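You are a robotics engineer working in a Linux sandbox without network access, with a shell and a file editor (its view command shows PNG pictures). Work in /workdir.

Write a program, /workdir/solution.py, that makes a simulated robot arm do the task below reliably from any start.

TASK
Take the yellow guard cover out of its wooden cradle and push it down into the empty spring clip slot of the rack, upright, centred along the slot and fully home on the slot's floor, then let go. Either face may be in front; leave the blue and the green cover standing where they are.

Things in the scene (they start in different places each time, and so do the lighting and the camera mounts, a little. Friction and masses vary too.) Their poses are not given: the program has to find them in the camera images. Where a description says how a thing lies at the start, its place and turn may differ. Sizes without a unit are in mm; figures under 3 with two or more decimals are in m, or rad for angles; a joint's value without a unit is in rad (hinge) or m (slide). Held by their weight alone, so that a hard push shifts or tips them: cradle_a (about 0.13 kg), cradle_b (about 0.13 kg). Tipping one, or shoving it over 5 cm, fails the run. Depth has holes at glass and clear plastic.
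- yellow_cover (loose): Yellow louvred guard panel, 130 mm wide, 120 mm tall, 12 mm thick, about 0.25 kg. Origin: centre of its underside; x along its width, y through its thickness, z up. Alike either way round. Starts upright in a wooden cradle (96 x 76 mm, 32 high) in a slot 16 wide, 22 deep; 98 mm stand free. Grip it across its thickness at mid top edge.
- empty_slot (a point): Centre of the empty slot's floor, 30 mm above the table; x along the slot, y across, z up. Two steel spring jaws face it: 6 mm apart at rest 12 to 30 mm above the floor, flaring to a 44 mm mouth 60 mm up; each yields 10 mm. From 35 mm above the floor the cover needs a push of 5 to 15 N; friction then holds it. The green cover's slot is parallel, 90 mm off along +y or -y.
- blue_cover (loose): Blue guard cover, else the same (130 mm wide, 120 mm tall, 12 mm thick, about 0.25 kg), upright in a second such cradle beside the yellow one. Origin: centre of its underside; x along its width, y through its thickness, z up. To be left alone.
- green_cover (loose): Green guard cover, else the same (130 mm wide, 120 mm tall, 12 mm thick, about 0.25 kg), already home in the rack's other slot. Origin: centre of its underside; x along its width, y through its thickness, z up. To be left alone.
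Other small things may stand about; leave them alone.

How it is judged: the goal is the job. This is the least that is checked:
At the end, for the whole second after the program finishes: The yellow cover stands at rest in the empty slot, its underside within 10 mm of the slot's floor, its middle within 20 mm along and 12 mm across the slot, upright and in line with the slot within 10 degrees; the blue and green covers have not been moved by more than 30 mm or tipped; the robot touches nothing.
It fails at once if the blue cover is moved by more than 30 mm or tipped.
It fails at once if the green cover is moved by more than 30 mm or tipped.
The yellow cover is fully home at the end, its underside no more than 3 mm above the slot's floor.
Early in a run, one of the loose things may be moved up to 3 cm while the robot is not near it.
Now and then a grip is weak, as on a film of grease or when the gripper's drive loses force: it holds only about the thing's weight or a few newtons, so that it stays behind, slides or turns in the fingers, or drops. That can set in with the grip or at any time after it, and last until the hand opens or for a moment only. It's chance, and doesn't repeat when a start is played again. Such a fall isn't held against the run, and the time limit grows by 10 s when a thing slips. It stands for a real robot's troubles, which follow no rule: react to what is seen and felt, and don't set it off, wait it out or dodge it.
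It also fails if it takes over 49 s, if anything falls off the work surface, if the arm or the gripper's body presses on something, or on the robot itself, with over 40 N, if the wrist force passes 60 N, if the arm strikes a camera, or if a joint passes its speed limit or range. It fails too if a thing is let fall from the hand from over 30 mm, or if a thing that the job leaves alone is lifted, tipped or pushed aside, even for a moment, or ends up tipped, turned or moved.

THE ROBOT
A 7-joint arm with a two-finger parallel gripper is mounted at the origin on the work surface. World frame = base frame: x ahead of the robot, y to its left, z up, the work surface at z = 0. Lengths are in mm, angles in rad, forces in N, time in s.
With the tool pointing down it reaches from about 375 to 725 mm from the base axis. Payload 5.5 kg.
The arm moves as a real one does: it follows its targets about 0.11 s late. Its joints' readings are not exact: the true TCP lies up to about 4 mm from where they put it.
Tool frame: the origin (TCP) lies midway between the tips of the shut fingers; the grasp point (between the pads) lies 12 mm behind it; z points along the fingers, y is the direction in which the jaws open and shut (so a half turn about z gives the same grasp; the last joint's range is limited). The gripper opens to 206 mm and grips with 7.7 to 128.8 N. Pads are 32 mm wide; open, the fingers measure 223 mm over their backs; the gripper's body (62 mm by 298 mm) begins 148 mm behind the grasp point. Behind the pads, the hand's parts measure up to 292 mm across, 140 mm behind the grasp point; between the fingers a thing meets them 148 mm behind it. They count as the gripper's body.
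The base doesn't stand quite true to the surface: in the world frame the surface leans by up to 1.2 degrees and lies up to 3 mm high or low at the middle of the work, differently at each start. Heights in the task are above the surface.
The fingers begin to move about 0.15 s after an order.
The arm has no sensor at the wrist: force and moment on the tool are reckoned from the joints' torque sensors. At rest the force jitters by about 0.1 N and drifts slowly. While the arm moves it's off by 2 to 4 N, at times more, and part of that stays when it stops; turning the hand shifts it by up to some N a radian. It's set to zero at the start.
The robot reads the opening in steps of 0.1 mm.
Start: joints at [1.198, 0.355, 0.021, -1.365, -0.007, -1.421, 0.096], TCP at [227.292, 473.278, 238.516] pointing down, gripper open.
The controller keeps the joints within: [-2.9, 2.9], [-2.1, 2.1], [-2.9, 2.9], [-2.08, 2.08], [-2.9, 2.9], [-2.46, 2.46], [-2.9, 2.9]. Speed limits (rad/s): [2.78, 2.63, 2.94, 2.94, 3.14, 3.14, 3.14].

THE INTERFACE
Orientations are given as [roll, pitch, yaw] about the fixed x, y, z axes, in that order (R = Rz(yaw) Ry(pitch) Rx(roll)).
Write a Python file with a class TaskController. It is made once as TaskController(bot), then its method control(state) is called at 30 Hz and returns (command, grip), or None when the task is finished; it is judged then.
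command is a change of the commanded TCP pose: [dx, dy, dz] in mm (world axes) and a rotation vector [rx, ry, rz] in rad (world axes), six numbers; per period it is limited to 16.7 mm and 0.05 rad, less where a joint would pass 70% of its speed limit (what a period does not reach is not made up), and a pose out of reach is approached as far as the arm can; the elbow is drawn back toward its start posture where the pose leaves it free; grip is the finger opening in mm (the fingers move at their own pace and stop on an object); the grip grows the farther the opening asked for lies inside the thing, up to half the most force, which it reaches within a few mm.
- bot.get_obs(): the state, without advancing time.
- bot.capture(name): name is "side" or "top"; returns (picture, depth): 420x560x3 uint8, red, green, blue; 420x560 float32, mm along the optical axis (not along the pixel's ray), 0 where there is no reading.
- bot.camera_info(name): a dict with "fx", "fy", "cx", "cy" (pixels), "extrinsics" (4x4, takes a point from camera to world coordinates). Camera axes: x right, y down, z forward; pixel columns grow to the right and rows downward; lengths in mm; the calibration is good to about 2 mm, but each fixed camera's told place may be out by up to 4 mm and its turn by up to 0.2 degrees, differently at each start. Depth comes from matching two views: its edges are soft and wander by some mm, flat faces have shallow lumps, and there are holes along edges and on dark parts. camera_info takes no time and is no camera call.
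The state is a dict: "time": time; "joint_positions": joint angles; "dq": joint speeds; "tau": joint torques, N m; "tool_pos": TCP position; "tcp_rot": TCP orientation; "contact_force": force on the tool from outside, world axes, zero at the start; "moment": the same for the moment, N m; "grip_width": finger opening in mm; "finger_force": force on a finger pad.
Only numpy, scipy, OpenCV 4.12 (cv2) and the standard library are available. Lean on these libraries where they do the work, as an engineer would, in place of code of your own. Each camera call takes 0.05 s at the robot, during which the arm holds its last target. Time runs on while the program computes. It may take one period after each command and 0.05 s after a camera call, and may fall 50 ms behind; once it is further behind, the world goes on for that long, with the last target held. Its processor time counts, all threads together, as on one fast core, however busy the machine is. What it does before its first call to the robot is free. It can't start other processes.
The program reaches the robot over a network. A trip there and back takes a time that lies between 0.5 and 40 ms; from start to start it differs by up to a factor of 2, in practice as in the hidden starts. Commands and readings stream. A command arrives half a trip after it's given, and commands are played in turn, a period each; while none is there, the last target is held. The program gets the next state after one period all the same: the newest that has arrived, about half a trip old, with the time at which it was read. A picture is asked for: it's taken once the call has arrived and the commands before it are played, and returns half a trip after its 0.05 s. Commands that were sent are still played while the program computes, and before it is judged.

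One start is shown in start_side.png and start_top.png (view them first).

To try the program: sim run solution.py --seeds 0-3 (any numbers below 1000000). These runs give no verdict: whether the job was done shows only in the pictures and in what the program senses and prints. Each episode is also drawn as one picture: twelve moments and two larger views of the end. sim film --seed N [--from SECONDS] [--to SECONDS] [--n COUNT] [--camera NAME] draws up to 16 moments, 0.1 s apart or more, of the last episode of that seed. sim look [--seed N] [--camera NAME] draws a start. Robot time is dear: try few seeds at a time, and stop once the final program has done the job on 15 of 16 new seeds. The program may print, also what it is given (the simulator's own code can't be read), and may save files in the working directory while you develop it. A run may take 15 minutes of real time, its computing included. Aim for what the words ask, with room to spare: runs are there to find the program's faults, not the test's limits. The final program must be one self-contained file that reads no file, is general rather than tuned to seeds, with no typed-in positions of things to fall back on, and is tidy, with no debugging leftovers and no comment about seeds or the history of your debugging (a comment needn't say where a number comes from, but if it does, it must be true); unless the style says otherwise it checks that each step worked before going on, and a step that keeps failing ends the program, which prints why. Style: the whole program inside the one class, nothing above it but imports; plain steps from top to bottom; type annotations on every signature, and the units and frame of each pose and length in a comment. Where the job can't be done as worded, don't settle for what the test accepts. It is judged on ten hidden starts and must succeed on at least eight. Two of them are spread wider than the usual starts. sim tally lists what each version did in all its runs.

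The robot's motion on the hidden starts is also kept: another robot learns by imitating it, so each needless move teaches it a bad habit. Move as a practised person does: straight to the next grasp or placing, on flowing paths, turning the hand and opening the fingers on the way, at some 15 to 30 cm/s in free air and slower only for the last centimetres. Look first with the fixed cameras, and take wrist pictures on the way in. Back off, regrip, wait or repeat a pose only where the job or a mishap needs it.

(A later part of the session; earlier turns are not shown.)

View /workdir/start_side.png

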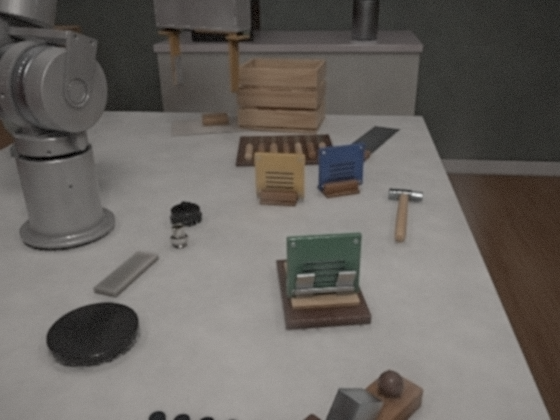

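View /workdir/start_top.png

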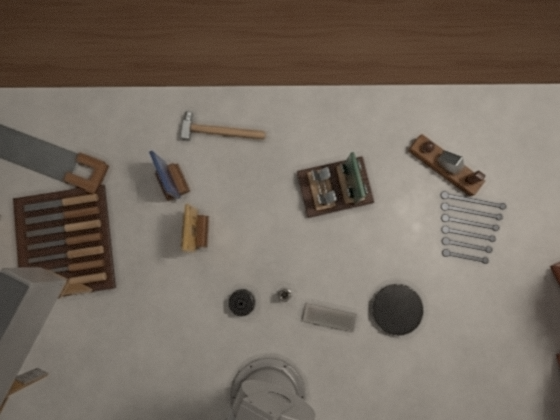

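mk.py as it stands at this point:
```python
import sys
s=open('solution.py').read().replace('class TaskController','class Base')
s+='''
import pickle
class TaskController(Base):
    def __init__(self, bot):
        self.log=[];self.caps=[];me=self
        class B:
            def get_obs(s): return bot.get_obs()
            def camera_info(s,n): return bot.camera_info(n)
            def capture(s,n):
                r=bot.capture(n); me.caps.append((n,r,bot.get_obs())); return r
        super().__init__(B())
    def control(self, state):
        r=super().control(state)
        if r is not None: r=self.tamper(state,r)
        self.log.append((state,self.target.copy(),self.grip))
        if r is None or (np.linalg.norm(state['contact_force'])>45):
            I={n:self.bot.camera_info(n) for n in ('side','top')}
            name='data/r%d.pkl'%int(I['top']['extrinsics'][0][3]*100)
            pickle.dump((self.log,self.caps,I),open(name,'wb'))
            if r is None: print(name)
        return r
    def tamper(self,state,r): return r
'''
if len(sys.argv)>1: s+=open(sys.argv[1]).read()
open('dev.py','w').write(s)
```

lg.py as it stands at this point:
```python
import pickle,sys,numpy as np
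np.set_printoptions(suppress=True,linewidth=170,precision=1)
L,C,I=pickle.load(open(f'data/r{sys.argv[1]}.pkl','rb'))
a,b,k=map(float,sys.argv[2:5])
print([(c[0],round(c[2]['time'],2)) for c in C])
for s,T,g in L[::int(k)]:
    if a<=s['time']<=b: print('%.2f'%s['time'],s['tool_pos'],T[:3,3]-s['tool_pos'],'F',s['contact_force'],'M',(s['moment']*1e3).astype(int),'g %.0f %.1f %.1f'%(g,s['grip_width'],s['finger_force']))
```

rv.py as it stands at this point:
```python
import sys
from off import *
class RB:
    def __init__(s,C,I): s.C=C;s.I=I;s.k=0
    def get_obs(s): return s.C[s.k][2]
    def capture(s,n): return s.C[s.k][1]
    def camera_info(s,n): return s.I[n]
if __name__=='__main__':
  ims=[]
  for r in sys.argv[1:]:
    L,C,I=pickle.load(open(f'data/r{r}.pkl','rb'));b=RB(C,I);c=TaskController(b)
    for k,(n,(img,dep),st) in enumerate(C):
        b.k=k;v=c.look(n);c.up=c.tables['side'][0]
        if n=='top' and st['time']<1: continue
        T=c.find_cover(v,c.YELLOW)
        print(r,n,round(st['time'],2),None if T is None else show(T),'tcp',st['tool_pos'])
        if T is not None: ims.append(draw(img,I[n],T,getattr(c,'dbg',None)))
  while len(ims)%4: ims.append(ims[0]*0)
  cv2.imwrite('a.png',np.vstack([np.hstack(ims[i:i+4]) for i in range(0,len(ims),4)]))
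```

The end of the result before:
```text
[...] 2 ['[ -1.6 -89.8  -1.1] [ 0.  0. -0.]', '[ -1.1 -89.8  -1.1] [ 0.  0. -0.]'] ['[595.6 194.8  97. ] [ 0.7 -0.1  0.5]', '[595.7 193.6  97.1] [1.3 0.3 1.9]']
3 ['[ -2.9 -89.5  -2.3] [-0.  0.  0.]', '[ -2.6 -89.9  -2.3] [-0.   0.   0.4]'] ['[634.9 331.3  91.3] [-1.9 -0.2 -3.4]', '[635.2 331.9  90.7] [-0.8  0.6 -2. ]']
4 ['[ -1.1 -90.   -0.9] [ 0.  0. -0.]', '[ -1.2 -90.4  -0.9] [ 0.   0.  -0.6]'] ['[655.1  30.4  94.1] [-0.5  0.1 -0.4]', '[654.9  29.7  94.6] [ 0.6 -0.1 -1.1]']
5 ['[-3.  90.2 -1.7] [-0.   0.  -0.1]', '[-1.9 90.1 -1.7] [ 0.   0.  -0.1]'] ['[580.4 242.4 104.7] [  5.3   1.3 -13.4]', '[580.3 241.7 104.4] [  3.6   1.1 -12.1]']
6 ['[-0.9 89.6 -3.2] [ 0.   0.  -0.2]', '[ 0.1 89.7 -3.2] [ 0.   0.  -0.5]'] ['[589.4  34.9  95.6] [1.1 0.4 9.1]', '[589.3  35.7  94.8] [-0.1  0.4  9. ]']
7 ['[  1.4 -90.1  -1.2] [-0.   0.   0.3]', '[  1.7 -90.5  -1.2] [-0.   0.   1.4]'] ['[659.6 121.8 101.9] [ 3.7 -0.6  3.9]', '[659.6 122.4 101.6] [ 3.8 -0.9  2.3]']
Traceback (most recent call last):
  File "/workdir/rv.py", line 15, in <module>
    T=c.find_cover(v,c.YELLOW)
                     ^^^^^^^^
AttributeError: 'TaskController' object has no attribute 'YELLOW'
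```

```bash
cd /workdir; sed -i "s/        T=c.find_cover(v,c.YELLOW)/        if k==0: c.learn_yellow(v)\n        T=c.find_cover(v,'yellow')/" rv.py; python3 rv.py 37560 38027; python3 mk.py dbg.txt; sim run dev.py --seeds 1-6
```

```text
37560 side 0.07 [494.2 130.   94.9] [ -2.5  -0.9 -26.8] tcp [227.1 472.9 238.1]
37560 side 2.7 [494.8 129.7  95. ] [ -0.9  -1.2 -26.1] tcp [494.6 123.  159.5]
37560 side 6.38 [ 535.2 -170.8  197.8] [  0.7   1.  -15. ] tcp [ 534.4 -167.   196.5]
38027 side 0.06 [580.  244.5 103.3] [  1.8   0.3 -14.6] tcp [227.1 472.9 238.1]
38027 side 2.53 [581.7 241.9 103.5] [ -1.4   2.3 -10.3] tcp [579.8 240.  164.7]
38027 side 8.07 [ 667.7 -134.6  199.9] [-0.5 -0.4 -6.2] tcp [ 671.6 -130.7  200.3]
38027 side 11.9 [ 674.5 -126.5  112.6] [ 4.6  0.9 -6. ] tcp [ 676.9 -123.7  115.8]
38027 side 13.0 [ 674.8 -127.1  111.7] [ 2.8  1.5 -5.5] tcp [ 679.3 -124.7  184.4]
38027 top 13.07 None tcp [ 678.8 -124.6  186.2]
seed 1: ran (11.64 s, 0.07 s of it while the program computed)
  peaks (forces smoothed over 0.04 s; joint_speed as a share of its limit): {'wrist_N': 16.72, 'joint_speed': 0.23}
  printed:
    hold [-2.1 -4.  -2.6] exp z -2.1 roll 0.4 yaw -0.0
    t 9.5 push True end -0.4 maxF [ 3.2  3.1 13.8] slide [-0.6 -0.4  2.1]
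    final [-0.3 -0.8  5. ]
    Done: the yellow cover is home.
    data/r39664.pkl
seed 2: ran (11.37 s, 0.07 s of it while the program computed)
  peaks (forces smoothed over 0.04 s; joint_speed as a share of its limit): {'wrist_N': 29.61, 'joint_speed': 0.22}
  printed:
    hold [ 1.1 -3.4 -2. ] exp z -2.0 roll 0.2 yaw 0.7
    t 9.2 push True end 0.3 maxF [ 1.9  1.2 11.5] slide [ 1.4 -0.8  1.8]
    final [1.3 0.9 3.2]
    Done: the yellow cover is home.
    data/r36890.pkl
seed 3: ran (11.92 s, 0.07 s of it while the program computed)
  peaks (forces smoothed over 0.04 s; joint_speed as a share of its limit): {'wrist_N': 22.19, 'joint_speed': 0.31}
  printed:
    hold [-1.7 -1.3 -2. ] exp z -2.1 roll 0.4 yaw -0.9
    t 9.8 push True end -1.0 maxF [ 2.3  2.2 12.1] slide [0.7 1.6 0.7]
    final [ 3.  -0.4  4.7]
    Done: the yellow cover is home.
    data/r37812.pkl
seed 4: ran (11.7 s, 0.07 s of it while the program computed)
  peaks (forces smoothed over 0.04 s; joint_speed as a share of its limit): {'wrist_N': 26.45, 'joint_speed': 0.23}
  printed:
    hold [-0.2  0.7 -3.4] exp z -2.2 roll 0.1 yaw 0.8
    t 9.5 push True end -0.1 maxF [ 1.9  3.2 11.7] slide [-0.5  0.7  1.1]
    final [0.9 0.6 2.8]
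    Done: the yellow cover is home.
    data/r40753.pkl
seed 5: ran (10.86 s, 0.05 s of it while the program computed)
  peaks (forces smoothed over 0.04 s; joint_speed as a share of its limit): {'wrist_N': 25.86, 'joint_speed': 0.21}
  printed:
    hold [ 1.   4.3 -2.4] exp z -2.0 roll 0.5 yaw -0.5
    t 8.7 push True end 0.0 maxF [ 2.4  3.5 17. ] slide [-0.8 -1.1  1.9]
    final [ 0.7  1.8 -2.6]
    Done: the yellow cover is home.
    data/r38027.pkl
seed 6: ran (10.62 s, 0.05 s of it while the program computed)
  peaks (forces smoothed over 0.04 s; joint_speed as a share of its limit): {'wrist_N': 32.8, 'joint_speed': 0.19}
  printed:
    hold [ 1.8 -7.3 -4.3] exp z -1.7 roll 0.9 yaw 0.5
    t 8.5 push True end -0.4 maxF [ 2.3  2.5 16.5] slide [-1.1  1.4  1.4]
    final [ 1.3 -0.5  1.2]
    Done: the yellow cover is home.
    data/r38937.pkl
seed 1 drawn, picture: /workdir/pics/film_17_1.png
seed 2 drawn, picture: /workdir/pics/film_17_2.png
seed 3 drawn, picture: /workdir/pics/film_17_3.png
seed 4 drawn, picture: /workdir/pics/film_17_4.png
seed 5 drawn, picture: /workdir/pics/film_17_5.png
seed 6 drawn, picture: /workdir/pics/film_17_6.png
6 run
```

```bash
cd /workdir; python3 rv.py 39664 36890 37812 38937; python3 lg.py 39664 9.2 12 2
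```

View /workdir/a.png

View /workdir/pics/film_17_1.png

```text
39664 side 0.06 [594.5 327.   87.5] [-0.   3.7 -1.5] tcp [227.1 472.9 238.1]
39664 side 0.12 [594.4 326.3  87.7] [ 1.3  3.4 -2.2] tcp [227.1 472.9 238.1]
39664 side 2.49 [594.3 325.2  90.1] [ 1.1  3.6 -2.7] tcp [594.  323.5 147.6]
39664 side 6.72 [ 662.4 -186.3  188. ] [ 0.1 -0.5 15.4] tcp [ 661.8 -190.6  186.2]
39664 side 9.59 [ 660.7 -190.2  110.4] [-0.2  2.  14.3] tcp [ 659.3 -193.9  102.9]
36890 side 0.06 [595.8 194.3  97.2] [0.2 0.  1.3] tcp [227.1 472.9 238.1]
36890 side 0.12 [595.8 193.6  96.7] [0.2 0.2 1.6] tcp [227.1 472.9 238.1]
36890 side 2.66 [595.8 192.9  96.7] [-0.4 -0.   1.9] tcp [593.8 191.4 158.5]
36890 side 6.76 [ 582.2 -291.2  192.1] [  0.6  -0.5 -14.6] tcp [ 582.3 -294.7  190. ]
36890 side 9.32 [ 584.2 -293.   110.5] [  0.4   0.1 -14.3] tcp [ 582.9 -296.9  106.7]
37812 side 0.06 [635.  330.1  91.8] [-0.   0.3 -2.6] tcp [227.1 472.9 238.1]
37812 side 0.12 [635.1 329.4  91.7] [-2.   0.3 -1.7] tcp [227.1 472.9 238.1]
37812 side 2.61 [635.5 329.4  91.8] [-1.  -1.6 -2. ] tcp [632.4 325.9 152. ]
37812 side 6.88 [ 512.5 -199.8  190.3] [-1.2 -1.7  3.8] tcp [ 511.  -201.2  188.2]
37812 side 9.88 [ 515.1 -200.9  112.2] [0.4 0.7 4.2] tcp [ 510.9 -201.9  104.2]
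38937 side 0.06 [589.4  35.2  95.4] [0.4 0.2 9.4] tcp [227.1 472.9 238.1]
38937 side 0.13 [589.5  35.   95.3] [ 0.7  0.7 10.3] tcp [227.1 472.9 238.1]
38937 side 2.96 [589.   36.1  93.8] [-0.1  0.6  8.6] tcp [587.6  34.3 155.6]
38937 side 5.69 [ 453.4 -104.9  200.2] [-0.  -0.4 -3.9] tcp [ 454.8 -112.3  195.9]
38937 side 8.57 [ 455.9 -111.9  116.1] [ 0.7  0.5 -4.2] tcp [ 456.6 -118.6  112.7]
[('side', 0.06), ('side', 0.12), ('top', 0.19), ('side', 2.49), ('side', 6.72), ('side', 9.59)]
9.26 [ 659.4 -194.   104.2] [ 0.1  0.2 -1.4] F [-2.2  0.1  0.6] M [  25 -290 -278] g 0 11.8 64.4
9.32 [ 659.3 -194.   103.7] [ 0.3  0.2 -1.2] F [-2.5  0.   0.7] M [ -28 -242 -247] g 0 11.8 64.4
9.39 [ 659.3 -193.7  103.2] [ 0.3 -0.1 -1. ] F [-3.  -0.1  0.3] M [-100  -77 -282] g 0 11.8 64.4
9.46 [ 659.2 -193.8  103. ] [ 0.3 -0.  -1.2] F [-4.5  0.1 12.3] M [ 213  279 -307] g 0 11.8 64.4
9.53 [ 659.3 -193.9  102.9] [0.3 0.  0. ] F [-6.6  0.2 15.9] M [ 294  913 -306] g 24 11.8 64.4
9.66 [ 659.3 -193.9  102.9] [0.2 0.1 0. ] F [-7.6  0.5 18.5] M [ 441 1196 -302] g 24 11.8 64.4
9.72 [ 659.4 -193.7  102.8] [ 0.2 -0.1  1.1] F [-2.7 -0.   1.9] M [  7 -96  14] g 56 19.3 0.0
9.79 [ 659.5 -193.4  102.8] [ 0.1 -0.5  5.7] F [-3.3  0.   1.5] M [ 27 -66 -16] g 56 22.8 0.0
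9.86 [ 659.7 -193.2  102.8] [ 0.1 -0.7 13.5] F [-3.3 -0.2  1.6] M [ 15 -71 -23] g 56 23.8 0.0
9.93 [ 658.6 -192.8  103.5] [ 1.4 -1.  23.9] F [-2.5 -0.2 -0.6] M [   7 -107  -19] g 56 26.9 0.0
9.99 [ 655.9 -192.2  107.9] [ 4.4 -1.7 33.6] F [-3.7 -0.2 -4.2] M [ 46 230 -54] g 56 39.8 0.0
10.06 [ 655.7 -192.1  117.7] [ 4.7 -1.8 36.2] F [-2.3  0.3 -2.8] M [37 96  6] g 56 51.7 0.0
10.12 [ 657.3 -192.5  131.6] [ 3.3 -1.4 32. ] F [-2.6 -0.2 -0.7] M [ 19  75 -19] g 56 54.9 0.0
10.19 [ 659.7 -193.   146.2] [ 1.  -0.9 24.1] F [-0.9  0.4  0.7] M [18 34 19] g 56 55.7 0.0
10.26 [ 662.1 -193.4  158.5] [-1.3 -0.4 15.4] F [-1.9 -0.4  0.8] M [ -1 108 -25] g 56 56.0 0.0
10.32 [ 663.3 -193.6  167. ] [-2.5 -0.3  7. ] F [-2.  -0.3  1.2] M [  4  53 -20] g 56 56.0 0.0
```

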